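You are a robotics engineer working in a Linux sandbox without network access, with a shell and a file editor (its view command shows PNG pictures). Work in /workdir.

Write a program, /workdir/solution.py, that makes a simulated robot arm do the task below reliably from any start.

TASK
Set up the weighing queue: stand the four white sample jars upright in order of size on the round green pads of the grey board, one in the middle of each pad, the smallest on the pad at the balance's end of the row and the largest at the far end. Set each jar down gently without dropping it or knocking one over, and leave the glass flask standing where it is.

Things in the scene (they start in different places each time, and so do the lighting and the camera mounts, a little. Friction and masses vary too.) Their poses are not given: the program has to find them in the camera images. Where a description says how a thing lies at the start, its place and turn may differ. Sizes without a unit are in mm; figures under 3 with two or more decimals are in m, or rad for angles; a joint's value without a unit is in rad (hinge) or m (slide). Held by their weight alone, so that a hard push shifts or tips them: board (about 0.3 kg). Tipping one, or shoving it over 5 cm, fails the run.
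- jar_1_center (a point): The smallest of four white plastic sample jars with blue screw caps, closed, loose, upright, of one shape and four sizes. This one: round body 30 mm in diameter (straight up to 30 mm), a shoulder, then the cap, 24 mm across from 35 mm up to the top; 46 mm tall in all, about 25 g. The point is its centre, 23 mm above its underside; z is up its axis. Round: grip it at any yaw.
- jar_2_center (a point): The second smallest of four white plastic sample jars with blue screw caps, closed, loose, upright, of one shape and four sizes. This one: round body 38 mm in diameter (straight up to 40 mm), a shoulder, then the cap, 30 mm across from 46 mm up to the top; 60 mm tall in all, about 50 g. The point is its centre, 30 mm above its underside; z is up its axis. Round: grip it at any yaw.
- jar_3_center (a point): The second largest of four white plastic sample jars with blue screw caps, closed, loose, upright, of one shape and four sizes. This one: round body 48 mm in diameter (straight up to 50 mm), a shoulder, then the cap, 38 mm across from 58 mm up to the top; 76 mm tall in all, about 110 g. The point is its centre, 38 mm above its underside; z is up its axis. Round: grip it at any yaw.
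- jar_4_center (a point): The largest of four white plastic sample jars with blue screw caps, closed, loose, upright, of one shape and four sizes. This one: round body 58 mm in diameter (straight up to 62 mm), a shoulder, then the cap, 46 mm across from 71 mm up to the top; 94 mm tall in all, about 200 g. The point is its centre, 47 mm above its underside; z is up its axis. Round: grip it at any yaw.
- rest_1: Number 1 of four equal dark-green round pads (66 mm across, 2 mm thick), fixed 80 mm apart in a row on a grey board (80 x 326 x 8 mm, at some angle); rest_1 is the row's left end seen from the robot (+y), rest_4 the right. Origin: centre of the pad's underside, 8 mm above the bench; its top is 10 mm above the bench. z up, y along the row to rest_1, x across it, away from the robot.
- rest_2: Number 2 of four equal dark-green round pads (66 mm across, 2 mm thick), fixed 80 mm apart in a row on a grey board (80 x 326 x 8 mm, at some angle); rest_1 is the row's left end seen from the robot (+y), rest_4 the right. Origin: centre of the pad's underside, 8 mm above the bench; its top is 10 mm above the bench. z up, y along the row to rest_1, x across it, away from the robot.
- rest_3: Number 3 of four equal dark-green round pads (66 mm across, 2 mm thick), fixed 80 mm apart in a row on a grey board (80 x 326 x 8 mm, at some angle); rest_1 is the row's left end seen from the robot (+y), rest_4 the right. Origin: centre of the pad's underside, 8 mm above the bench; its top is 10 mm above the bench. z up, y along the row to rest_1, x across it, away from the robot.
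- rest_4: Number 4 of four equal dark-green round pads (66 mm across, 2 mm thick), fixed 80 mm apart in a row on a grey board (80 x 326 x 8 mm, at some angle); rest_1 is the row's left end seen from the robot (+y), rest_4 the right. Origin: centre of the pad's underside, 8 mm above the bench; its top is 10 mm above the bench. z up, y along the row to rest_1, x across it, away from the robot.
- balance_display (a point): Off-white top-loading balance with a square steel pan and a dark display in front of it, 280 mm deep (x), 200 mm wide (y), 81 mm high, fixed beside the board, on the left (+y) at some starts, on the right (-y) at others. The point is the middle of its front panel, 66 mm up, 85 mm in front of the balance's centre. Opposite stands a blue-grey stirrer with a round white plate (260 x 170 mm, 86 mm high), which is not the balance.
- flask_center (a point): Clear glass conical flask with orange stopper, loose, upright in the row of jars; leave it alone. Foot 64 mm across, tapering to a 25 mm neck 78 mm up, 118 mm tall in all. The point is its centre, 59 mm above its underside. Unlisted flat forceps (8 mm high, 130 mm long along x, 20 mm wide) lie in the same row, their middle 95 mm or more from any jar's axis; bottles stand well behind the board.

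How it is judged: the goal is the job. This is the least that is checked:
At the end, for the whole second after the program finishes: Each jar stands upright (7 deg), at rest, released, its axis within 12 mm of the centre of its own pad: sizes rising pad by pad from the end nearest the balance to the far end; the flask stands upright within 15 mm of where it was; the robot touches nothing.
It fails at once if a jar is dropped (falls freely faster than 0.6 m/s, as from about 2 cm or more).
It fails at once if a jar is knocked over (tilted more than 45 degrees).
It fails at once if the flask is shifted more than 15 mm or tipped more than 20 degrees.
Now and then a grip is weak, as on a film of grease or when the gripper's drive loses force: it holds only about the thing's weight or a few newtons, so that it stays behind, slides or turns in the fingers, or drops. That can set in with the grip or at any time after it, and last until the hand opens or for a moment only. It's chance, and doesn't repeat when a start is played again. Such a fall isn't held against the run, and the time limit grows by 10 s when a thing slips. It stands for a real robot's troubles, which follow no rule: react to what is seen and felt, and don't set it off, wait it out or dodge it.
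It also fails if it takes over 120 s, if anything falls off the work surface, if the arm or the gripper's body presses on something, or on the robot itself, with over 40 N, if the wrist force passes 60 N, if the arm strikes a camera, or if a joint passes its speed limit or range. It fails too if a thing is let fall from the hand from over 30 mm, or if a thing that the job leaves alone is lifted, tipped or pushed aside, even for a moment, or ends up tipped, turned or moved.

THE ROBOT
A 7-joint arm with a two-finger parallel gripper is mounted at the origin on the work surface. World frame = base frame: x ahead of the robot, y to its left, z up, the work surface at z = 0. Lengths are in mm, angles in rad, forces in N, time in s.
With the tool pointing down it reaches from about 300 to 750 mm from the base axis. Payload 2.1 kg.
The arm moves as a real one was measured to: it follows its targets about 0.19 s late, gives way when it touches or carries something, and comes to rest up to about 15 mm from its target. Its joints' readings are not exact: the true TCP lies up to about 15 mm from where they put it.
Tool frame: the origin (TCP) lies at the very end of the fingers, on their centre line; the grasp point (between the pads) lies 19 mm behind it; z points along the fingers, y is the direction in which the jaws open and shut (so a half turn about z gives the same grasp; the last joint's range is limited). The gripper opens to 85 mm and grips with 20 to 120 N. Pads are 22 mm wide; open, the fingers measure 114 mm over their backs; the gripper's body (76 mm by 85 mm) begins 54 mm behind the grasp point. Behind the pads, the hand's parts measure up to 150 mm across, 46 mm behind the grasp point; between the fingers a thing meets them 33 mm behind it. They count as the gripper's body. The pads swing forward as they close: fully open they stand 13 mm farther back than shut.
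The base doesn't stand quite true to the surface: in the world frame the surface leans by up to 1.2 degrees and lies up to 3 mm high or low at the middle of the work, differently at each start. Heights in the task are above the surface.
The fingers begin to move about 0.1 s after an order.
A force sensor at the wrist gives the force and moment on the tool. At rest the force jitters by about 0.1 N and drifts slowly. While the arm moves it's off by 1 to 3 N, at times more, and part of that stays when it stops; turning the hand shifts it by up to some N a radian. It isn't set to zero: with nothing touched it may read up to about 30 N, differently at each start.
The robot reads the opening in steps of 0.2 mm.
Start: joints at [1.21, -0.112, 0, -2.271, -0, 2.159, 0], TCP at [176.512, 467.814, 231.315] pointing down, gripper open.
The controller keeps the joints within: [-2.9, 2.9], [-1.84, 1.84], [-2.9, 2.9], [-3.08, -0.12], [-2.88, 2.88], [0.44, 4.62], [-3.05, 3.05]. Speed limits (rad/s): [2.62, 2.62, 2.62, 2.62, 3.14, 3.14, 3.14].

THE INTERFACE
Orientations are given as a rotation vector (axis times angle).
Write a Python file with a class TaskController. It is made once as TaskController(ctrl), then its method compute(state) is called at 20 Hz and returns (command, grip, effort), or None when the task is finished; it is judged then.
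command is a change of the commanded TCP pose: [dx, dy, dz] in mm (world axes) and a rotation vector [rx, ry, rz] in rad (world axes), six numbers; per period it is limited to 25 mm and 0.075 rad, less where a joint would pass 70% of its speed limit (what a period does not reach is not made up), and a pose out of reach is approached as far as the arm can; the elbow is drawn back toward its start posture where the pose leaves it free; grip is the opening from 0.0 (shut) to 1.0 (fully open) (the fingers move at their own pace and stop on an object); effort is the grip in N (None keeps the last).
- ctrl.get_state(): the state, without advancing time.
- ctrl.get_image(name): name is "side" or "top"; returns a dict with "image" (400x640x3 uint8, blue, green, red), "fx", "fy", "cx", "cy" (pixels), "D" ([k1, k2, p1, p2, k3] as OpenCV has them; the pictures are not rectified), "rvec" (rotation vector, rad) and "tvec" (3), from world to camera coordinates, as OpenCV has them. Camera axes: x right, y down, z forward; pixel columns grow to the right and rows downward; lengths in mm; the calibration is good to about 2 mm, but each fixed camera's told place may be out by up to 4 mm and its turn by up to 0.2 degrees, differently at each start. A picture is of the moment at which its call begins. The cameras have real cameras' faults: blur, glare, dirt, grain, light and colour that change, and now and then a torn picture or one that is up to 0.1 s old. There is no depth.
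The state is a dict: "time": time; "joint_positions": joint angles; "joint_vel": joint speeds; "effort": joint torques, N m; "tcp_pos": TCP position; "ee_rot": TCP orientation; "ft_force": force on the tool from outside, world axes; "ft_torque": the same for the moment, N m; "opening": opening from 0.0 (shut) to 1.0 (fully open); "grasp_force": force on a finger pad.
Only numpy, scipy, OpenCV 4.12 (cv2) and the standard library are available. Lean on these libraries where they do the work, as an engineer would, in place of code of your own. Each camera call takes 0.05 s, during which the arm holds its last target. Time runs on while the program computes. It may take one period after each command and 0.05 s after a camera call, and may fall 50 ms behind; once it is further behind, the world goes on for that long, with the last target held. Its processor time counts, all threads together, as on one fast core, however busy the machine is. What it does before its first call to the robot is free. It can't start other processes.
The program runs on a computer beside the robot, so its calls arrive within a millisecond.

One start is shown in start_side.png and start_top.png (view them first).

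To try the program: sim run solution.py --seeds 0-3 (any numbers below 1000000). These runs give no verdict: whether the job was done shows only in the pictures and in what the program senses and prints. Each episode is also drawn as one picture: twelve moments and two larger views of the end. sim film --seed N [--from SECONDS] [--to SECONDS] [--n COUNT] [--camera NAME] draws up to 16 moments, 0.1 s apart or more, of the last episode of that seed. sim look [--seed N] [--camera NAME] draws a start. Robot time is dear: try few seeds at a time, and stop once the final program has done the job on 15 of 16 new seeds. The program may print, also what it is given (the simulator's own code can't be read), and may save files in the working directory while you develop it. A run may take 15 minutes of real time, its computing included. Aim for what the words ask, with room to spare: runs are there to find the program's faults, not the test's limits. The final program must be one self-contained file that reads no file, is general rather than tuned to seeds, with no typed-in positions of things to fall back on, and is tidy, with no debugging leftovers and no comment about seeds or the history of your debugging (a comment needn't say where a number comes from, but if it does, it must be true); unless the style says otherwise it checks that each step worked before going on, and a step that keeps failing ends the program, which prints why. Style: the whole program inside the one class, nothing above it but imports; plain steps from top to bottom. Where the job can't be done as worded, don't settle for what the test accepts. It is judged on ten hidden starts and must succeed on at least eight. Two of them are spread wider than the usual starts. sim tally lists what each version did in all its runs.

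View /workdir/start_side.png

View /workdir/start_top.png

```bash
cd /workdir; ls -la; sim --help; sim run --help; sim look --help; sim film --help; nproc; python3 -c "import cv2, scipy; print(cv2.__version__, scipy.__version__)"
```

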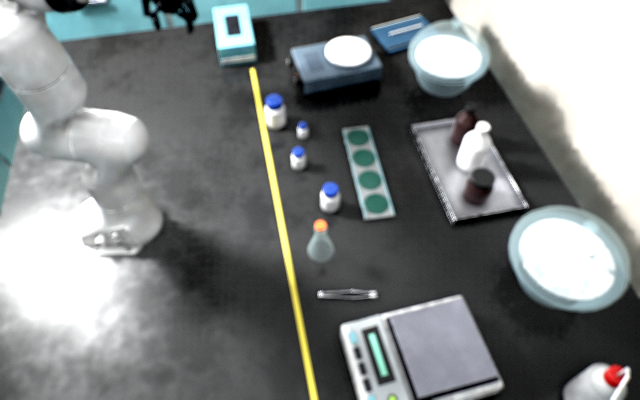

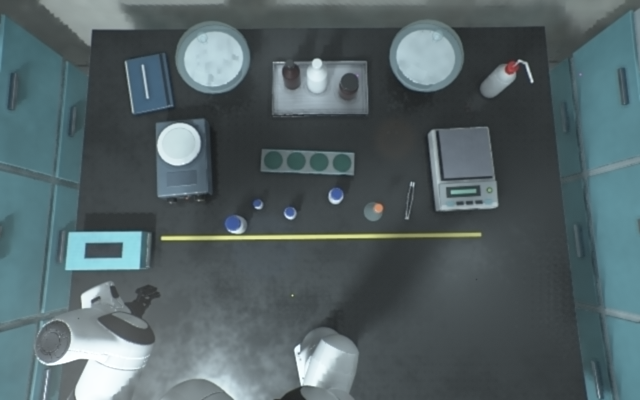

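```text
total 584
drwxr-xr-x  3 agent agent   4096 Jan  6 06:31 .
drwxr-xr-x 23 root  root    4096 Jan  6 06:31 ..
drwxr-xr-x  2 agent agent   4096 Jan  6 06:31 pics
-rw-r--r--  1 agent agent 327891 Jan  1  1970 start_side.png
-rw-r--r--  1 agent agent 251616 Jan  1  1970 start_top.png
usage: sim [-h] {run,look,film,tally} ...

positional arguments:
  {run,look,film,tally}

options:
  -h, --help            show this help message and exit
usage: sim run [-h] [--seeds SEEDS] [--film] program

positional arguments:
  program

options:
  -h, --help     show this help message and exit
  --seeds SEEDS
  --film
usage: sim look [-h] [--seed SEED] [--camera CAMERA]

options:
  -h, --help       show this help message and exit
  --seed SEED
  --camera CAMERA
usage: sim film [-h] [--seed SEED] [--from START] [--to STOP] [--n N]
                [--camera CAMERA]

options:
  -h, --help       show this help message and exit
  --seed SEED
  --from START
  --to STOP
  --n N
  --camera CAMERA
4
4.12.0 1.16.1
```

```bash
cd /workdir; mkdir -p data; cat > cap.py <<'E'
import numpy as np, pickle, time, os
class TaskController:
    def __init__(s, ctrl):
        s.c=ctrl
    def compute(s, st):
        d={'state':st,'top':[],'side':[]}
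        for i in range(5):
            for n in ('top','side'):
                d[n].append(s.c.get_image(n))
        k=0
        print({k:v for k,v in st.items()})
        for n in ('top','side'):
            print({k:v for k,v in d[n][0].items() if k!='image'})
        pickle.dump(d,open('data/cap_%d.pkl'%(time.time()*1000),'wb'))
        return None
E
time sim run cap.py --seeds 0-1; ls data pics; sim tally
```

```text
seed 0: ran (1.8 s)
  peaks (forces smoothed over 0.04 s; joint_speed as a share of its limit): {'wrist_N': 0.05, 'joint_speed': 0.0}
  printed:
    {'time': 0.0, 'joint_positions': array([ 1.20999662e+00, -1.11771979e-01,  6.41118733e-06, -2.27078276e+00,
           -7.52303488e-08,  2.15897311e+00,  6.17782727e-06]), 'joint_vel': array([-1.49444702e-03, -8.77603231e-04, -1.26611233e-03,  1.17026053e-04,
            6.76500470e-04,  2.56462129e-03,  7.47394530e-05]), 'effort': array([ -0.13793734, -27.00369444,  -0.2240223 ,  22.71980796,
             0.66167341,   2.33848248,   0.06058833]), 'tcp_pos': array([176.496972  , 467.77825768, 231.38874518]), 'ee_rot': array([ 2.58395121e+00,  1.78680215e+00, -4.79694285e-05]), 'ft_force': array([  9.5176694 ,  18.67125277, -31.2984789 ]), 'ft_torque': array([ 0.4633458 , -0.60370298, -0.22099746]), 'grasp_force': 0.0, 'opening': 0.9989695550351287}
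    {'fx': 352.73333333333335, 'fy': 352.73333333333335, 'cx': 319.5, 'cy': 199.5, 'D': array([-0.05,  0.06,  0.  ,  0.  ,  0.  ]), 'rvec': array([ 2.12847028, -2.14259104,  0.15913109]), 'tvec': array([  -8.35896877,  503.41897334, 1137.42037827])}
    {'fx': 489.59, 'fy': 489.59, 'cx': 316.41, 'cy': 177.19, 'D': array([0., 0., 0., 0., 0.]), 'rvec': array([ 2.43049938, -0.24957419,  0.09530613]), 'tvec': array([-491.96182958,  117.60645409, 1259.65996007])}
seed 1: ran (1.8 s)
  peaks (forces smoothed over 0.04 s; joint_speed as a share of its limit): {'wrist_N': 0.05, 'joint_speed': 0.0}
  printed:
    {'time': 0.0, 'joint_positions': array([ 1.21000068e+00, -1.11750954e-01,  8.28946140e-07, -2.27077662e+00,
            1.32988019e-06,  2.15898817e+00, -1.73715446e-06]), 'joint_vel': array([-0.00119402, -0.00043001,  0.00134344,  0.00095815,  0.00072635,
            0.00155006,  0.00071064]), 'effort': array([ -0.43766945, -26.53640624,  -0.54839539,  22.89674731,
             0.68522142,   2.38373524,   0.0596397 ]), 'tcp_pos': array([176.49902266, 467.78250085, 231.38234027]), 'ee_rot': array([ 2.58394746e+00,  1.78681034e+00, -4.93461974e-05]), 'ft_force': array([  2.88497137, -17.53013296,  -8.06345881]), 'ft_torque': array([-0.20195528,  0.05610014, -0.2091224 ]), 'grasp_force': 0.0, 'opening': 0.9989695550351287}
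    {'fx': 352.73333333333335, 'fy': 352.73333333333335, 'cx': 319.5, 'cy': 199.5, 'D': array([-0.05,  0.06,  0.  ,  0.  ,  0.  ]), 'rvec': array([ 2.12204552, -2.16517797,  0.16097408]), 'tvec': array([  11.42452763,  502.64134565, 1163.03949835])}
    {'fx': 489.59, 'fy': 489.59, 'cx': 316.41, 'cy': 177.19, 'D': array([0., 0., 0., 0., 0.]), 'rvec': array([ 2.4478065 , -0.30051617,  0.05914617]), 'tvec': array([-481.80338181,  146.46930186, 1267.55708342])}
2 run
data:
cap_1799217156170.pkl
cap_1799217158292.pkl

pics:
version 1, cap.py: 2 runs, on seeds 0-1; peak wrist force 0 N, highest fall 0 mm, largest shift of a thing to be left alone 0 mm
The program as it stands hasn't run.

real	0m32.199s
user	0m0.075s
sys	0m0.022s
```

```bash
cd /workdir; sed -i '/print/d; /^        for n in (.top.,.side.):$/d' cap.py; cat cap.py; time sim run cap.py --seeds 2-11 | grep -v peaks; ls pics data
cat > v.py <<'E'
import pickle,glob,cv2,numpy as np
fs=sorted(glob.glob('data/cap_*'))
for n in ('top','side'):
    ims=[pickle.load(open(f,'rb'))[n][0]['image'] for f in fs[:12]]
    cv2.imwrite(f'm_{n}.png',np.vstack([np.hstack(ims[i:i+3]) for i in range(0,12,3)]))
E
python3 v.py
```

```text
import numpy as np, pickle, time, os
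class TaskController:
    def __init__(s, ctrl):
        s.c=ctrl
    def compute(s, st):
        d={'state':st,'top':[],'side':[]}
        for i in range(5):
            for n in ('top','side'):
                d[n].append(s.c.get_image(n))
        k=0
        pickle.dump(d,open('data/cap_%d.pkl'%(time.time()*1000),'wb'))
        return None
seed 2: ran (1.8 s)
seed 3: ran (1.8 s)
seed 4: ran (1.8 s)
seed 5: ran (1.8 s)
seed 6: ran (1.8 s)
seed 7: ran (1.8 s)
seed 8: ran (1.8 s)
seed 9: ran (1.8 s)
seed 10: ran (1.8 s)
seed 11: ran (1.8 s)
10 run
data:
cap_1799217156170.pkl
cap_1799217158292.pkl
cap_1799217192489.pkl
cap_1799217193744.pkl
cap_1799217194773.pkl
cap_1799217194862.pkl
cap_1799217213498.pkl
cap_1799217218384.pkl
cap_1799217219443.pkl
cap_1799217220820.pkl
cap_1799217232235.pkl
cap_1799217236139.pkl

pics:

real	1m11.540s
user	0m0.087s
sys	0m0.012s
```

View /workdir/m_top.png

View /workdir/m_side.png

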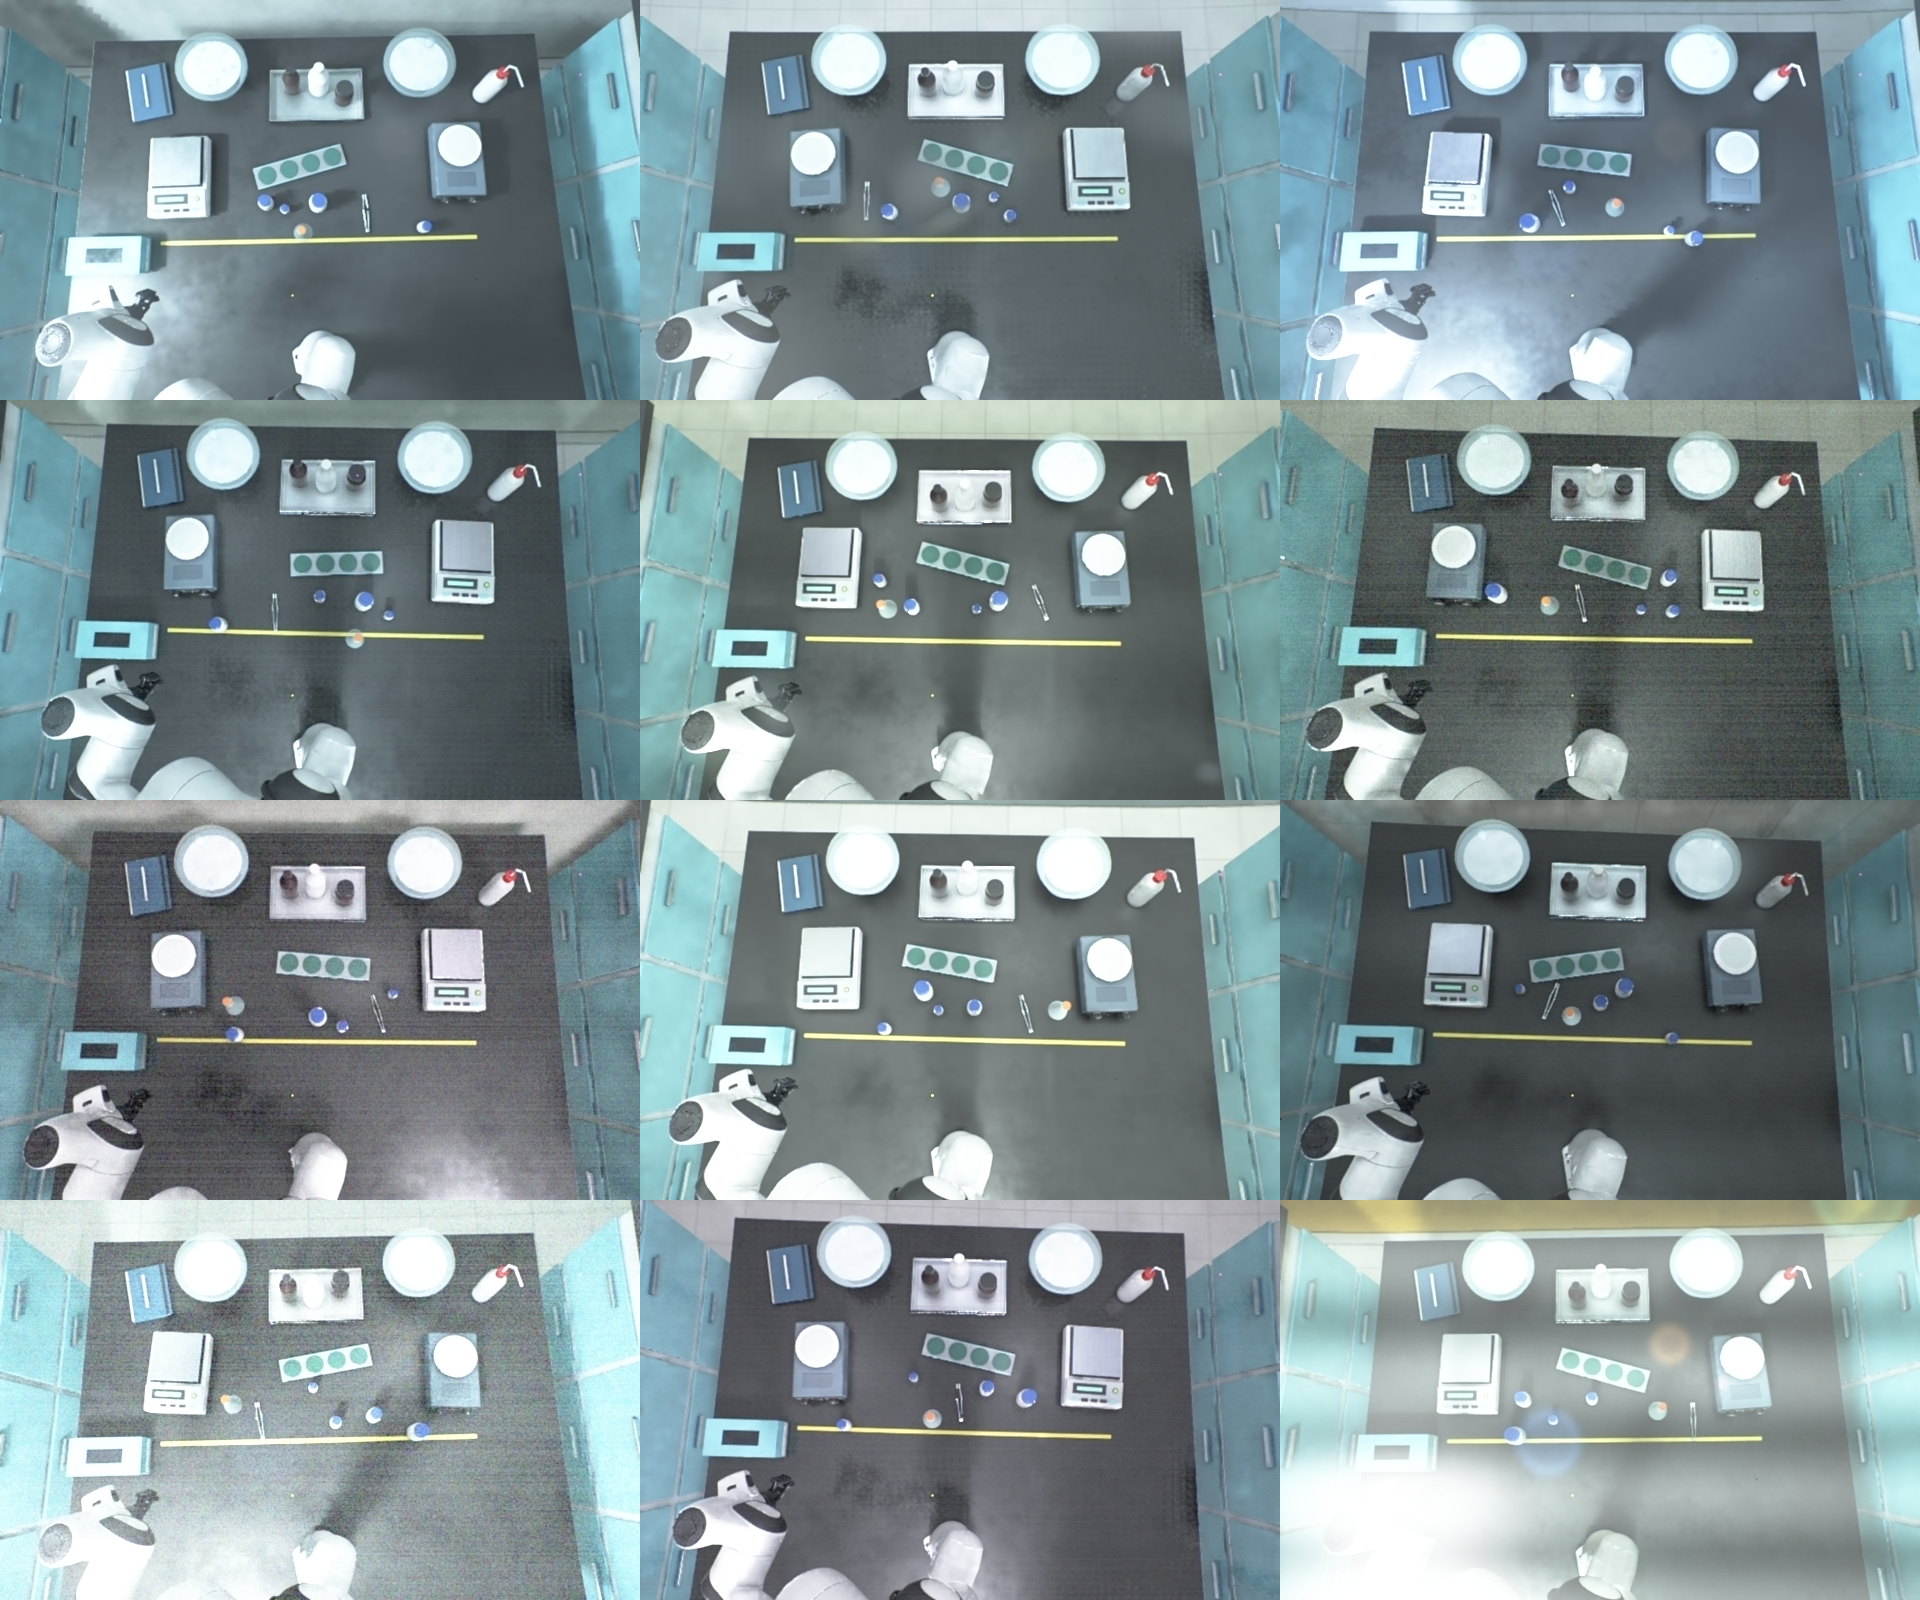

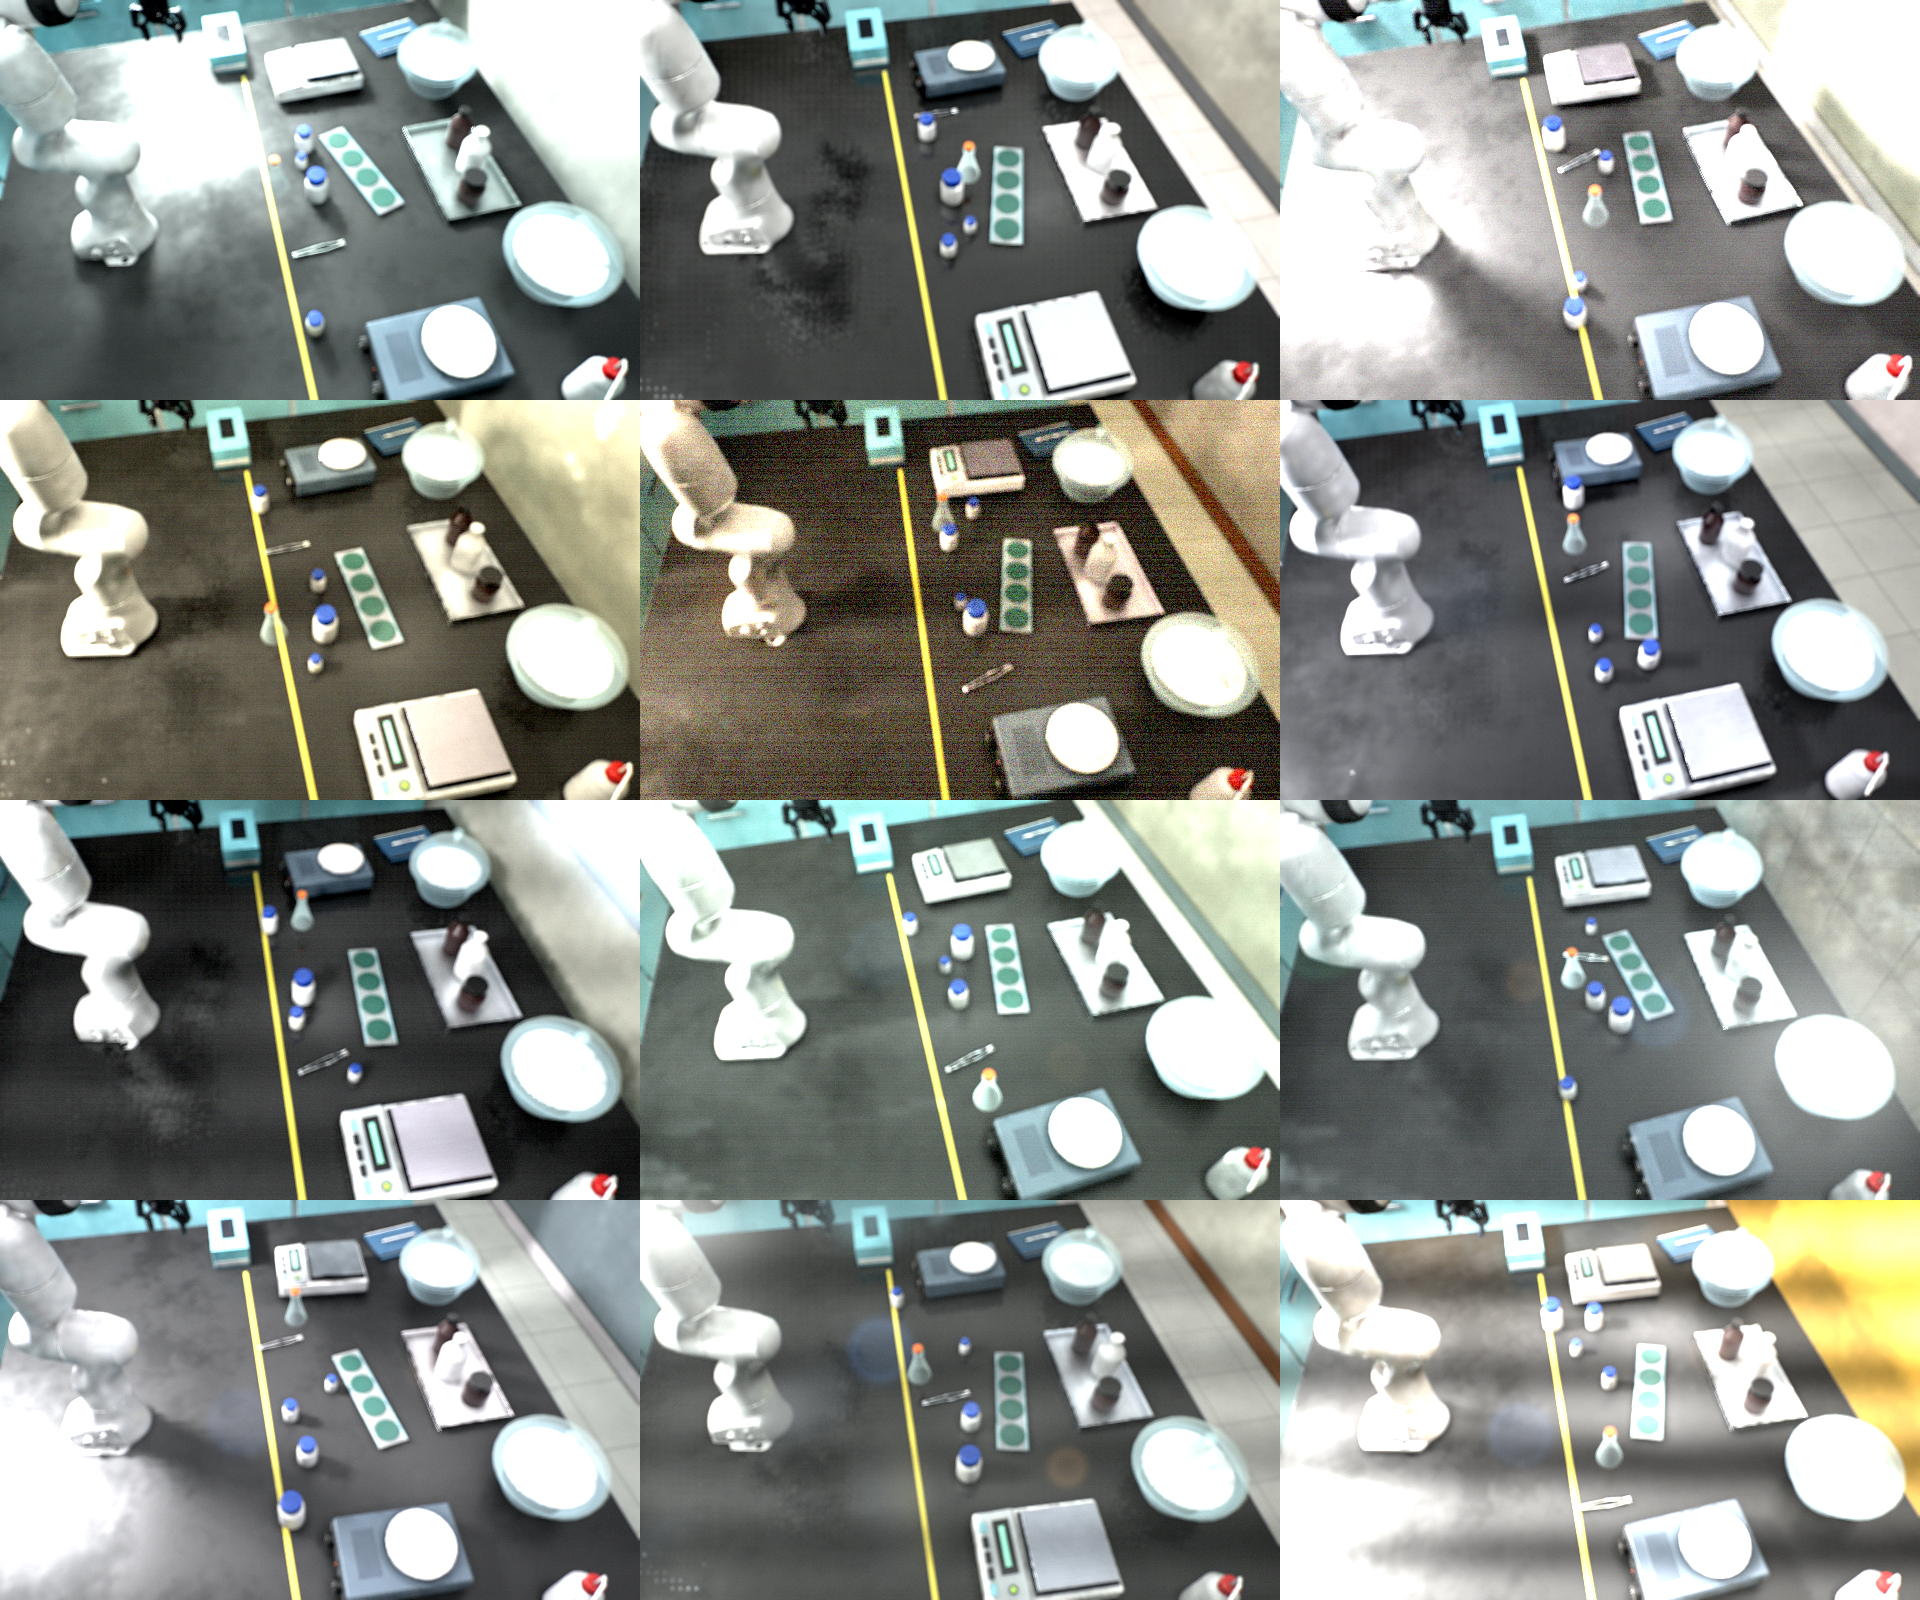

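```bash
cd /workdir; cat > v2.py <<'E'
import pickle,glob,cv2,numpy as np
fs=sorted(glob.glob('data/cap_*'))
D=[pickle.load(open(f,'rb')) for f in fs]
for d in D[:5]:
  for n in ('top','side'):
    c=d[n][0];R=cv2.Rodrigues(c['rvec'])[0];print(n,(-R.T@c['tvec']).round(),R[2].round(2),[round(x['image'].mean(),1) for x in d[n]], np.abs(d[n][1]['tvec']-c['tvec']).max())
T=[cv2.resize(np.median([x['image'] for x in d['top']],0).astype(np.uint8)[130:260,190:450],None,fx=2.5,fy=2.5,interpolation=cv2.INTER_CUBIC) for d in D]
cv2.imwrite('m_top.png',np.vstack([np.hstack(T[i:i+3]) for i in range(0,12,3)]))
T=[cv2.resize(np.median([x['image'] for x in d['side']],0).astype(np.uint8)[70:340,240:420],None,fx=2.5,fy=2.5,interpolation=cv2.INTER_CUBIC) for d in D]
cv2.imwrite('m_side.png',np.vstack([np.hstack(T[i:i+4]) for i in range(0,12,4)]))
E
python3 v2.py
```

View /workdir/m_top.png

View /workdir/m_side.png

```text
top [ 324.    3. 1225.] [ 0.15 -0.   -0.99] [np.float64(136.6), np.float64(136.6), np.float64(136.6), np.float64(136.6), np.float64(136.6)] 0.0
side [ 348. -780. 1064.] [ 0.12  0.61 -0.78] [np.float64(156.2), np.float64(155.7), np.float64(155.8), np.float64(156.3), np.float64(156.6)] 0.0
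top [ 319.  -21. 1202.] [ 0.16  0.01 -0.99] [np.float64(138.9), np.float64(131.0), np.float64(128.8), np.float64(105.5), np.float64(128.8)] 0.0
side [ 331. -807. 1040.] [ 0.13  0.63 -0.76] [np.float64(123.8), np.float64(123.8), np.float64(123.8), np.float64(123.8), np.float64(123.8)] 0.0
top [ 313.   -6. 1213.] [ 0.15 -0.   -0.99] [np.float64(153.1), np.float64(153.2), np.float64(148.3), np.float64(153.1), np.float64(124.0)] 0.0
side [ 315. -802. 1050.] [ 0.14  0.63 -0.76] [np.float64(188.0), np.float64(188.2), np.float64(187.9), np.float64(188.2), np.float64(188.2)] 0.0
top [ 302.   -4. 1221.] [ 0.15  0.02 -0.99] [np.float64(118.5), np.float64(107.1), np.float64(116.9), np.float64(118.9), np.float64(118.6)] 0.0
side [ 290. -779. 1036.] [ 0.16  0.62 -0.77] [np.float64(126.8), np.float64(127.0), np.float64(126.9), np.float64(127.0), np.float64(127.1)] 0.0
top [ 319.   -6. 1232.] [ 0.16  0.01 -0.99] [np.float64(140.8), np.float64(158.5), np.float64(124.1), np.float64(115.6), np.float64(136.7)] 0.0
side [ 359. -803. 1083.] [ 0.09  0.62 -0.78] [np.float64(109.2), np.float64(109.6), np.float64(109.4), np.float64(109.3), np.float64(109.2)] 0.0
```

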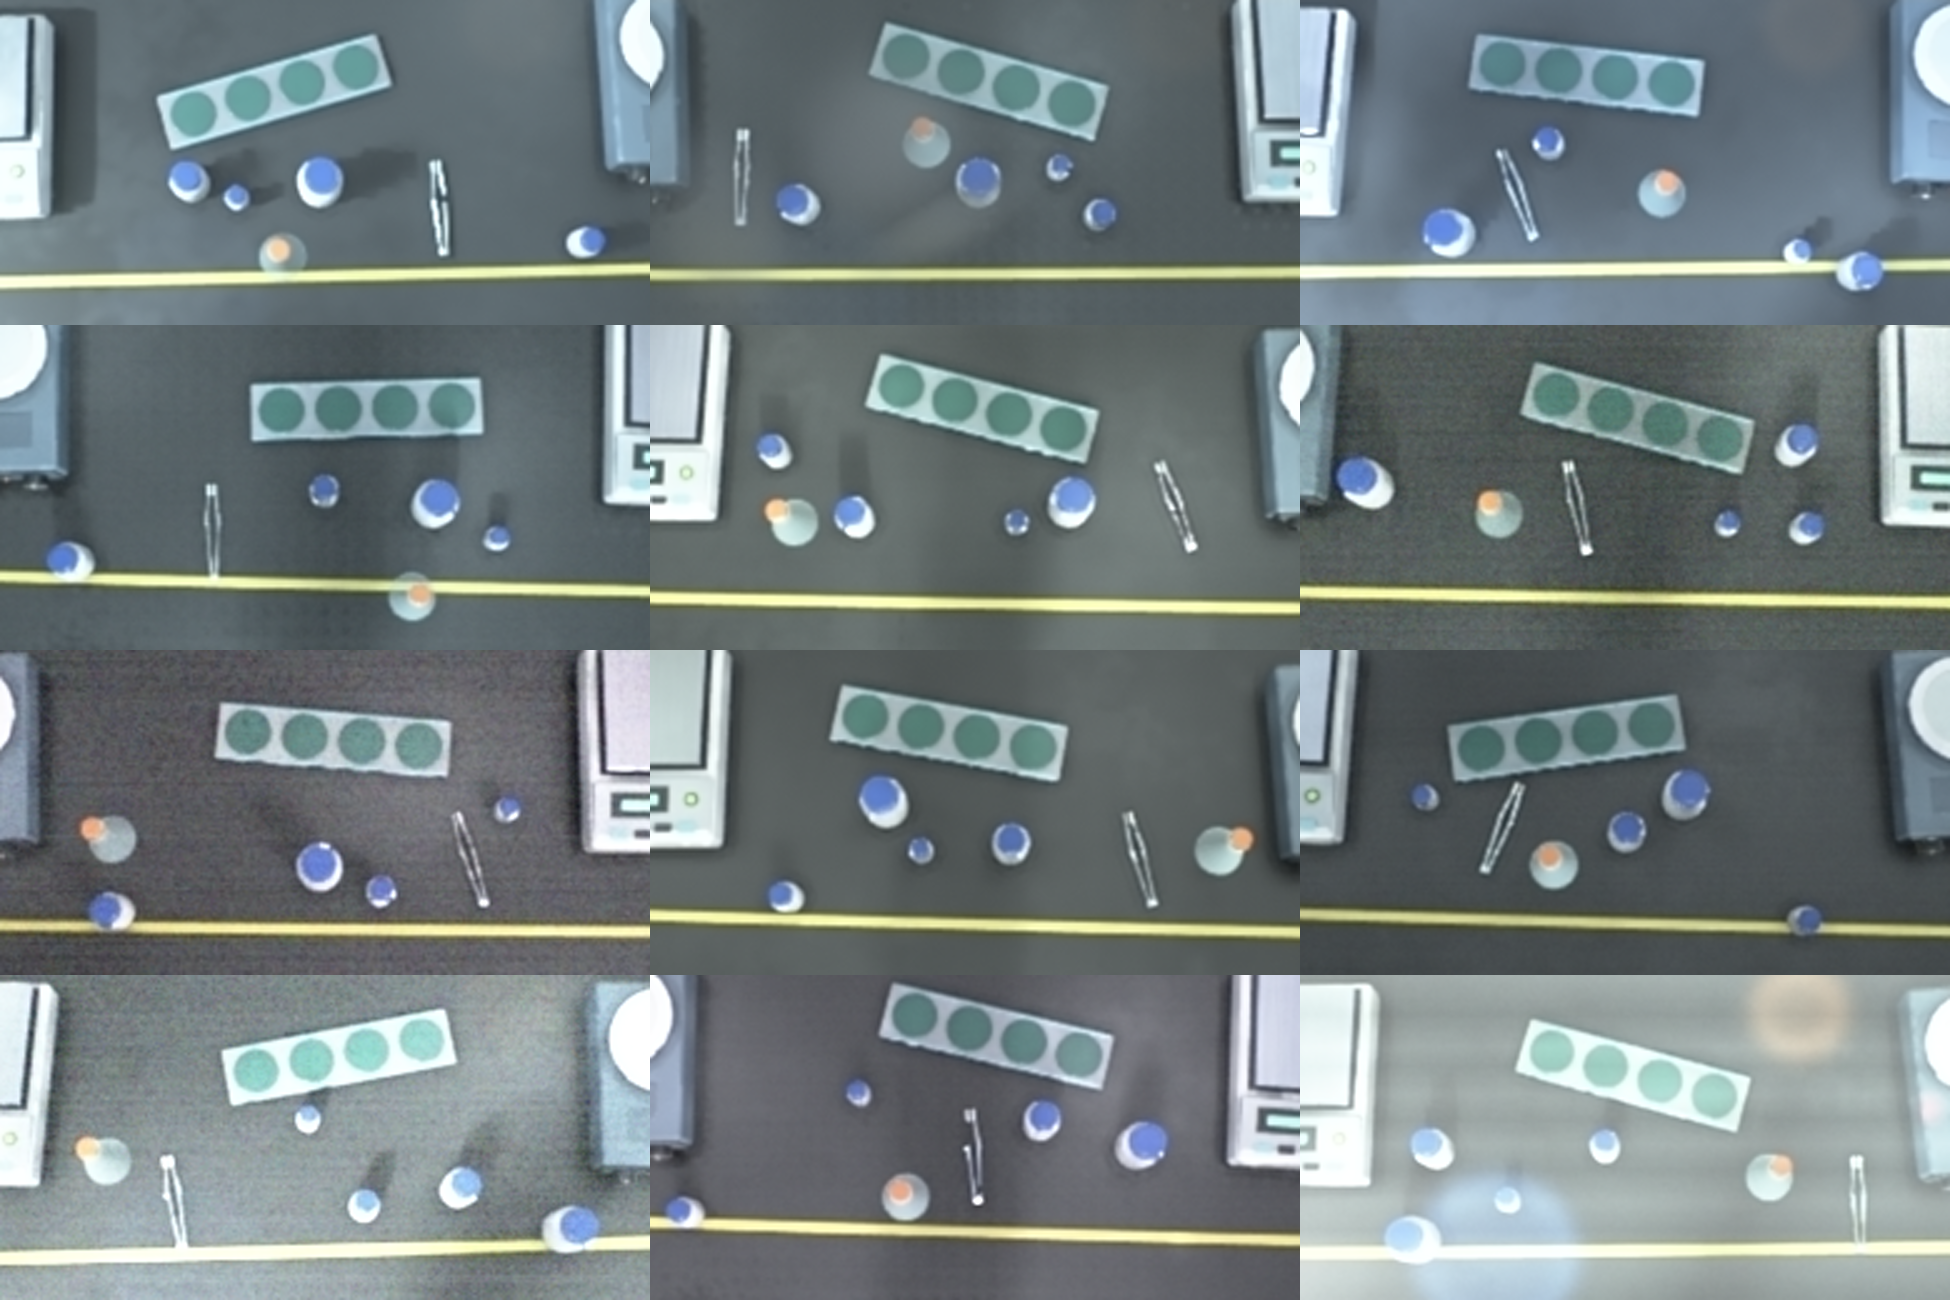

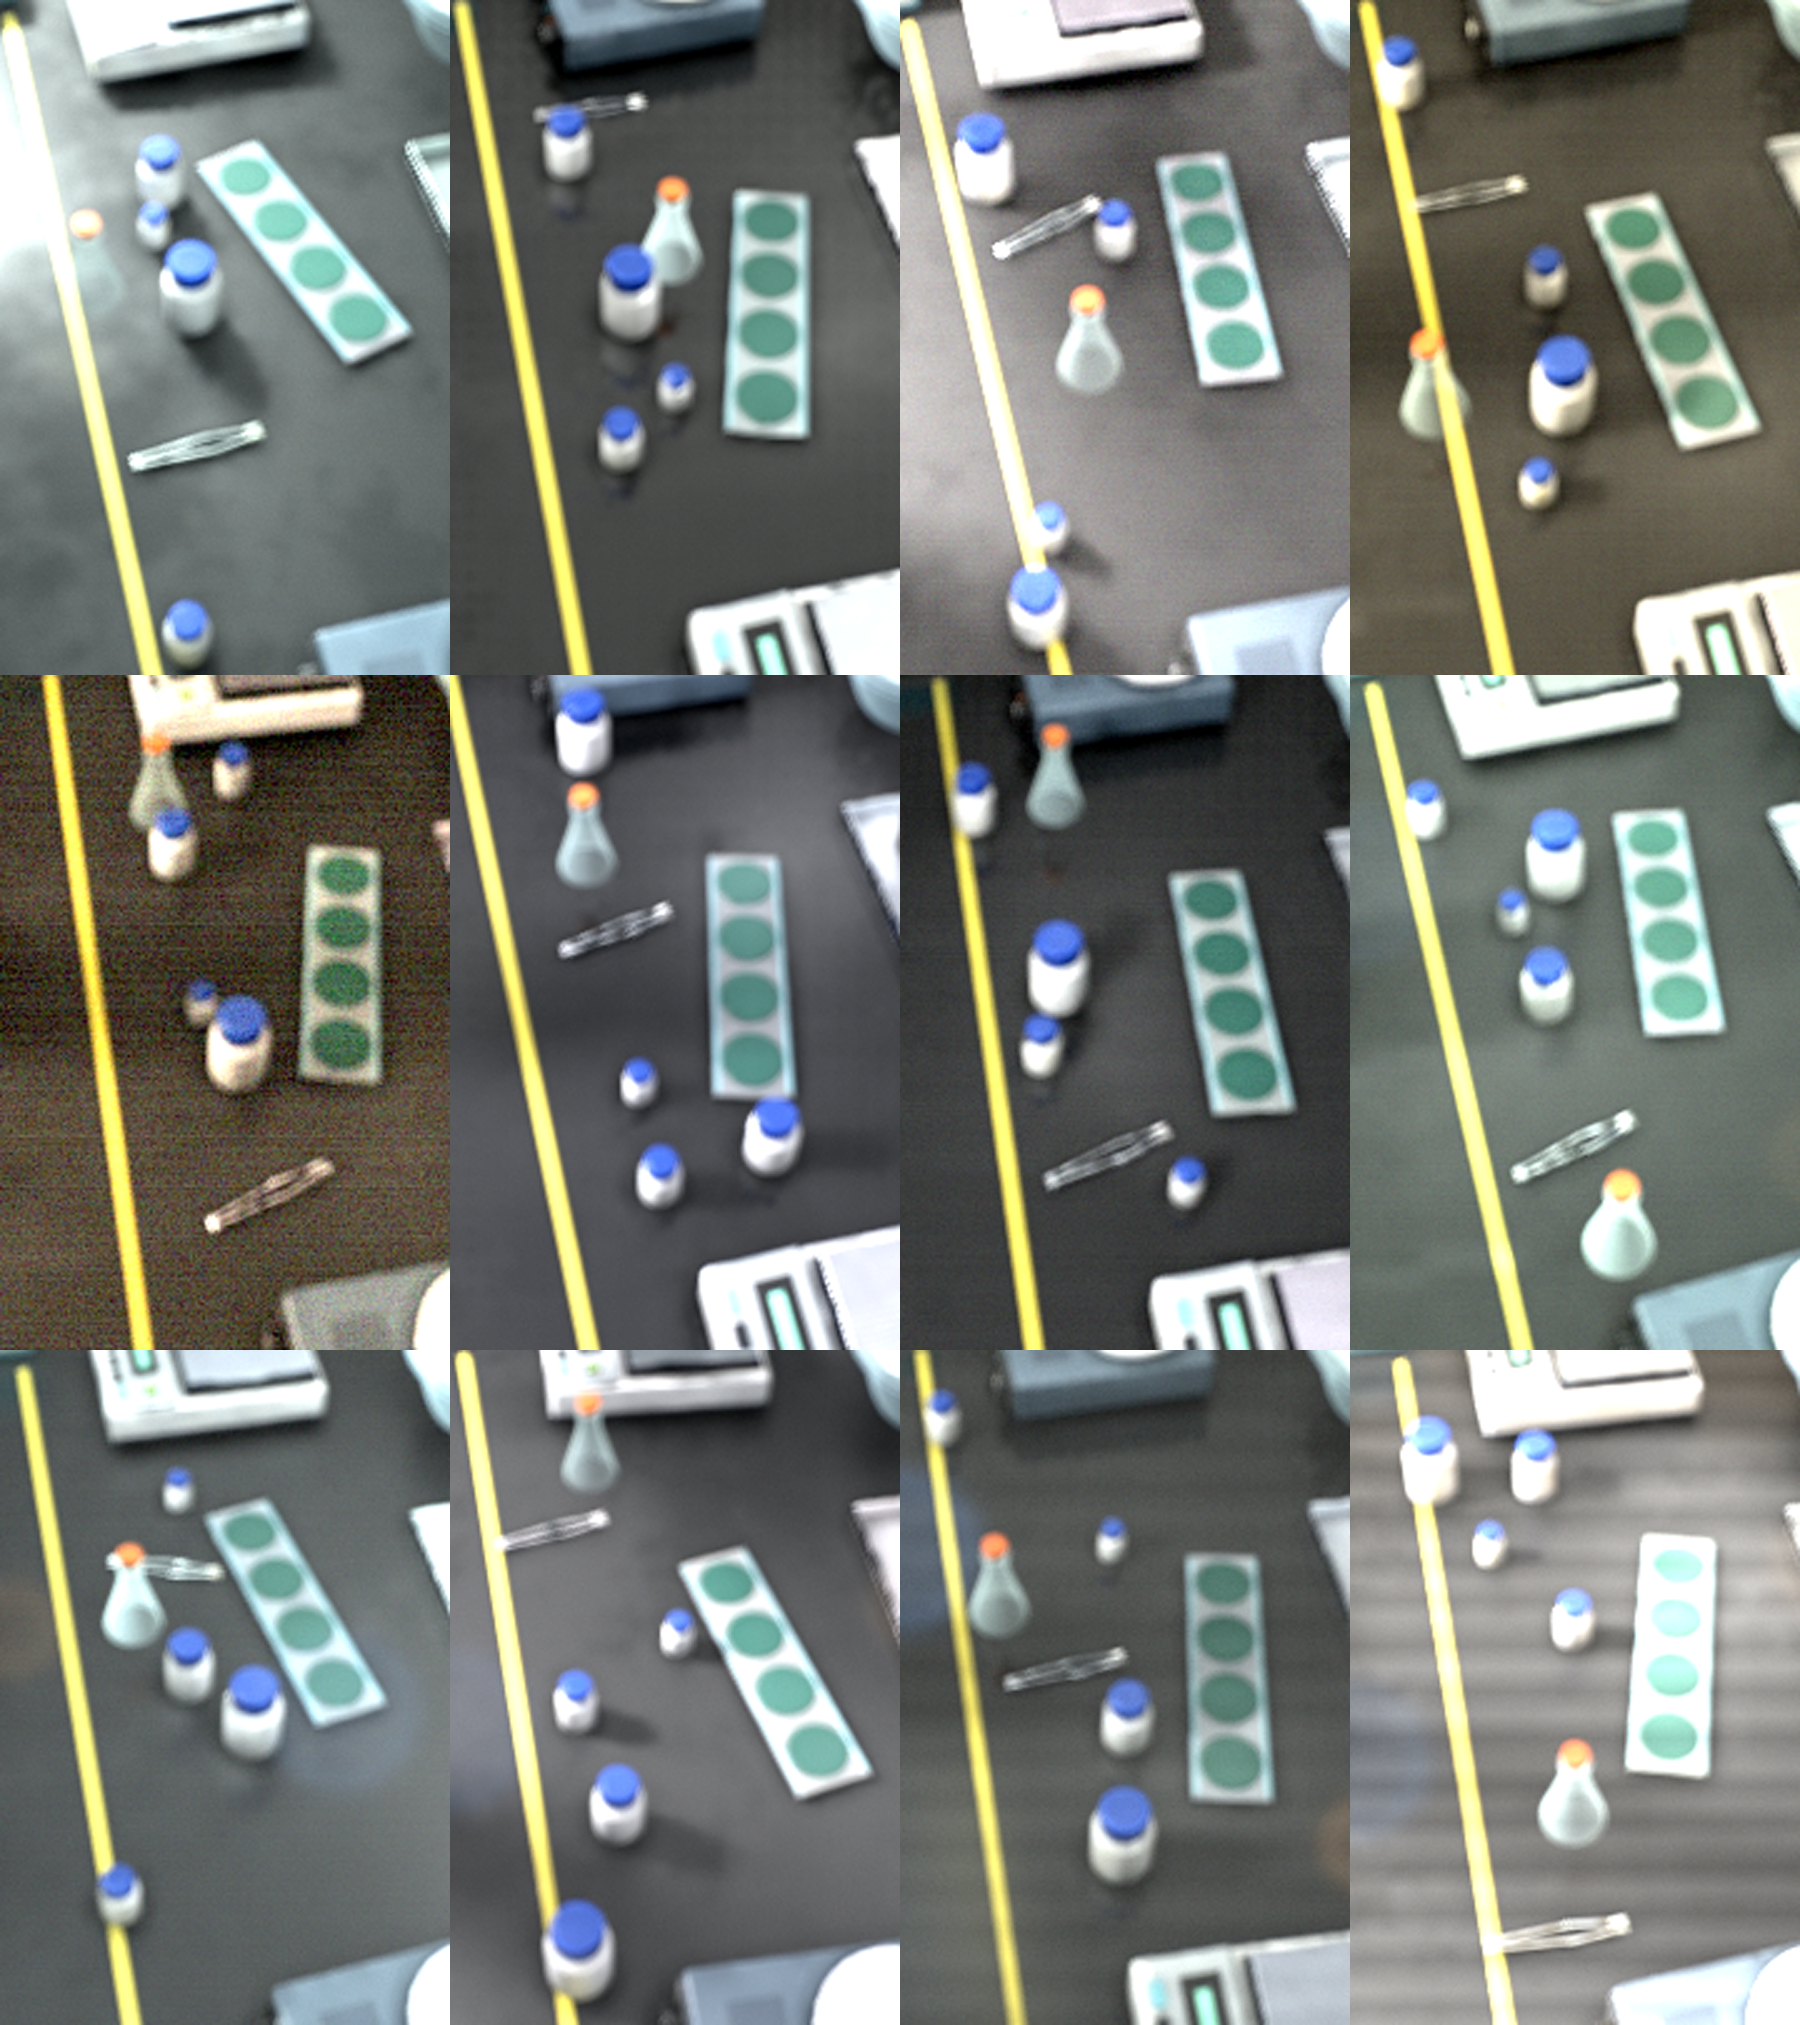

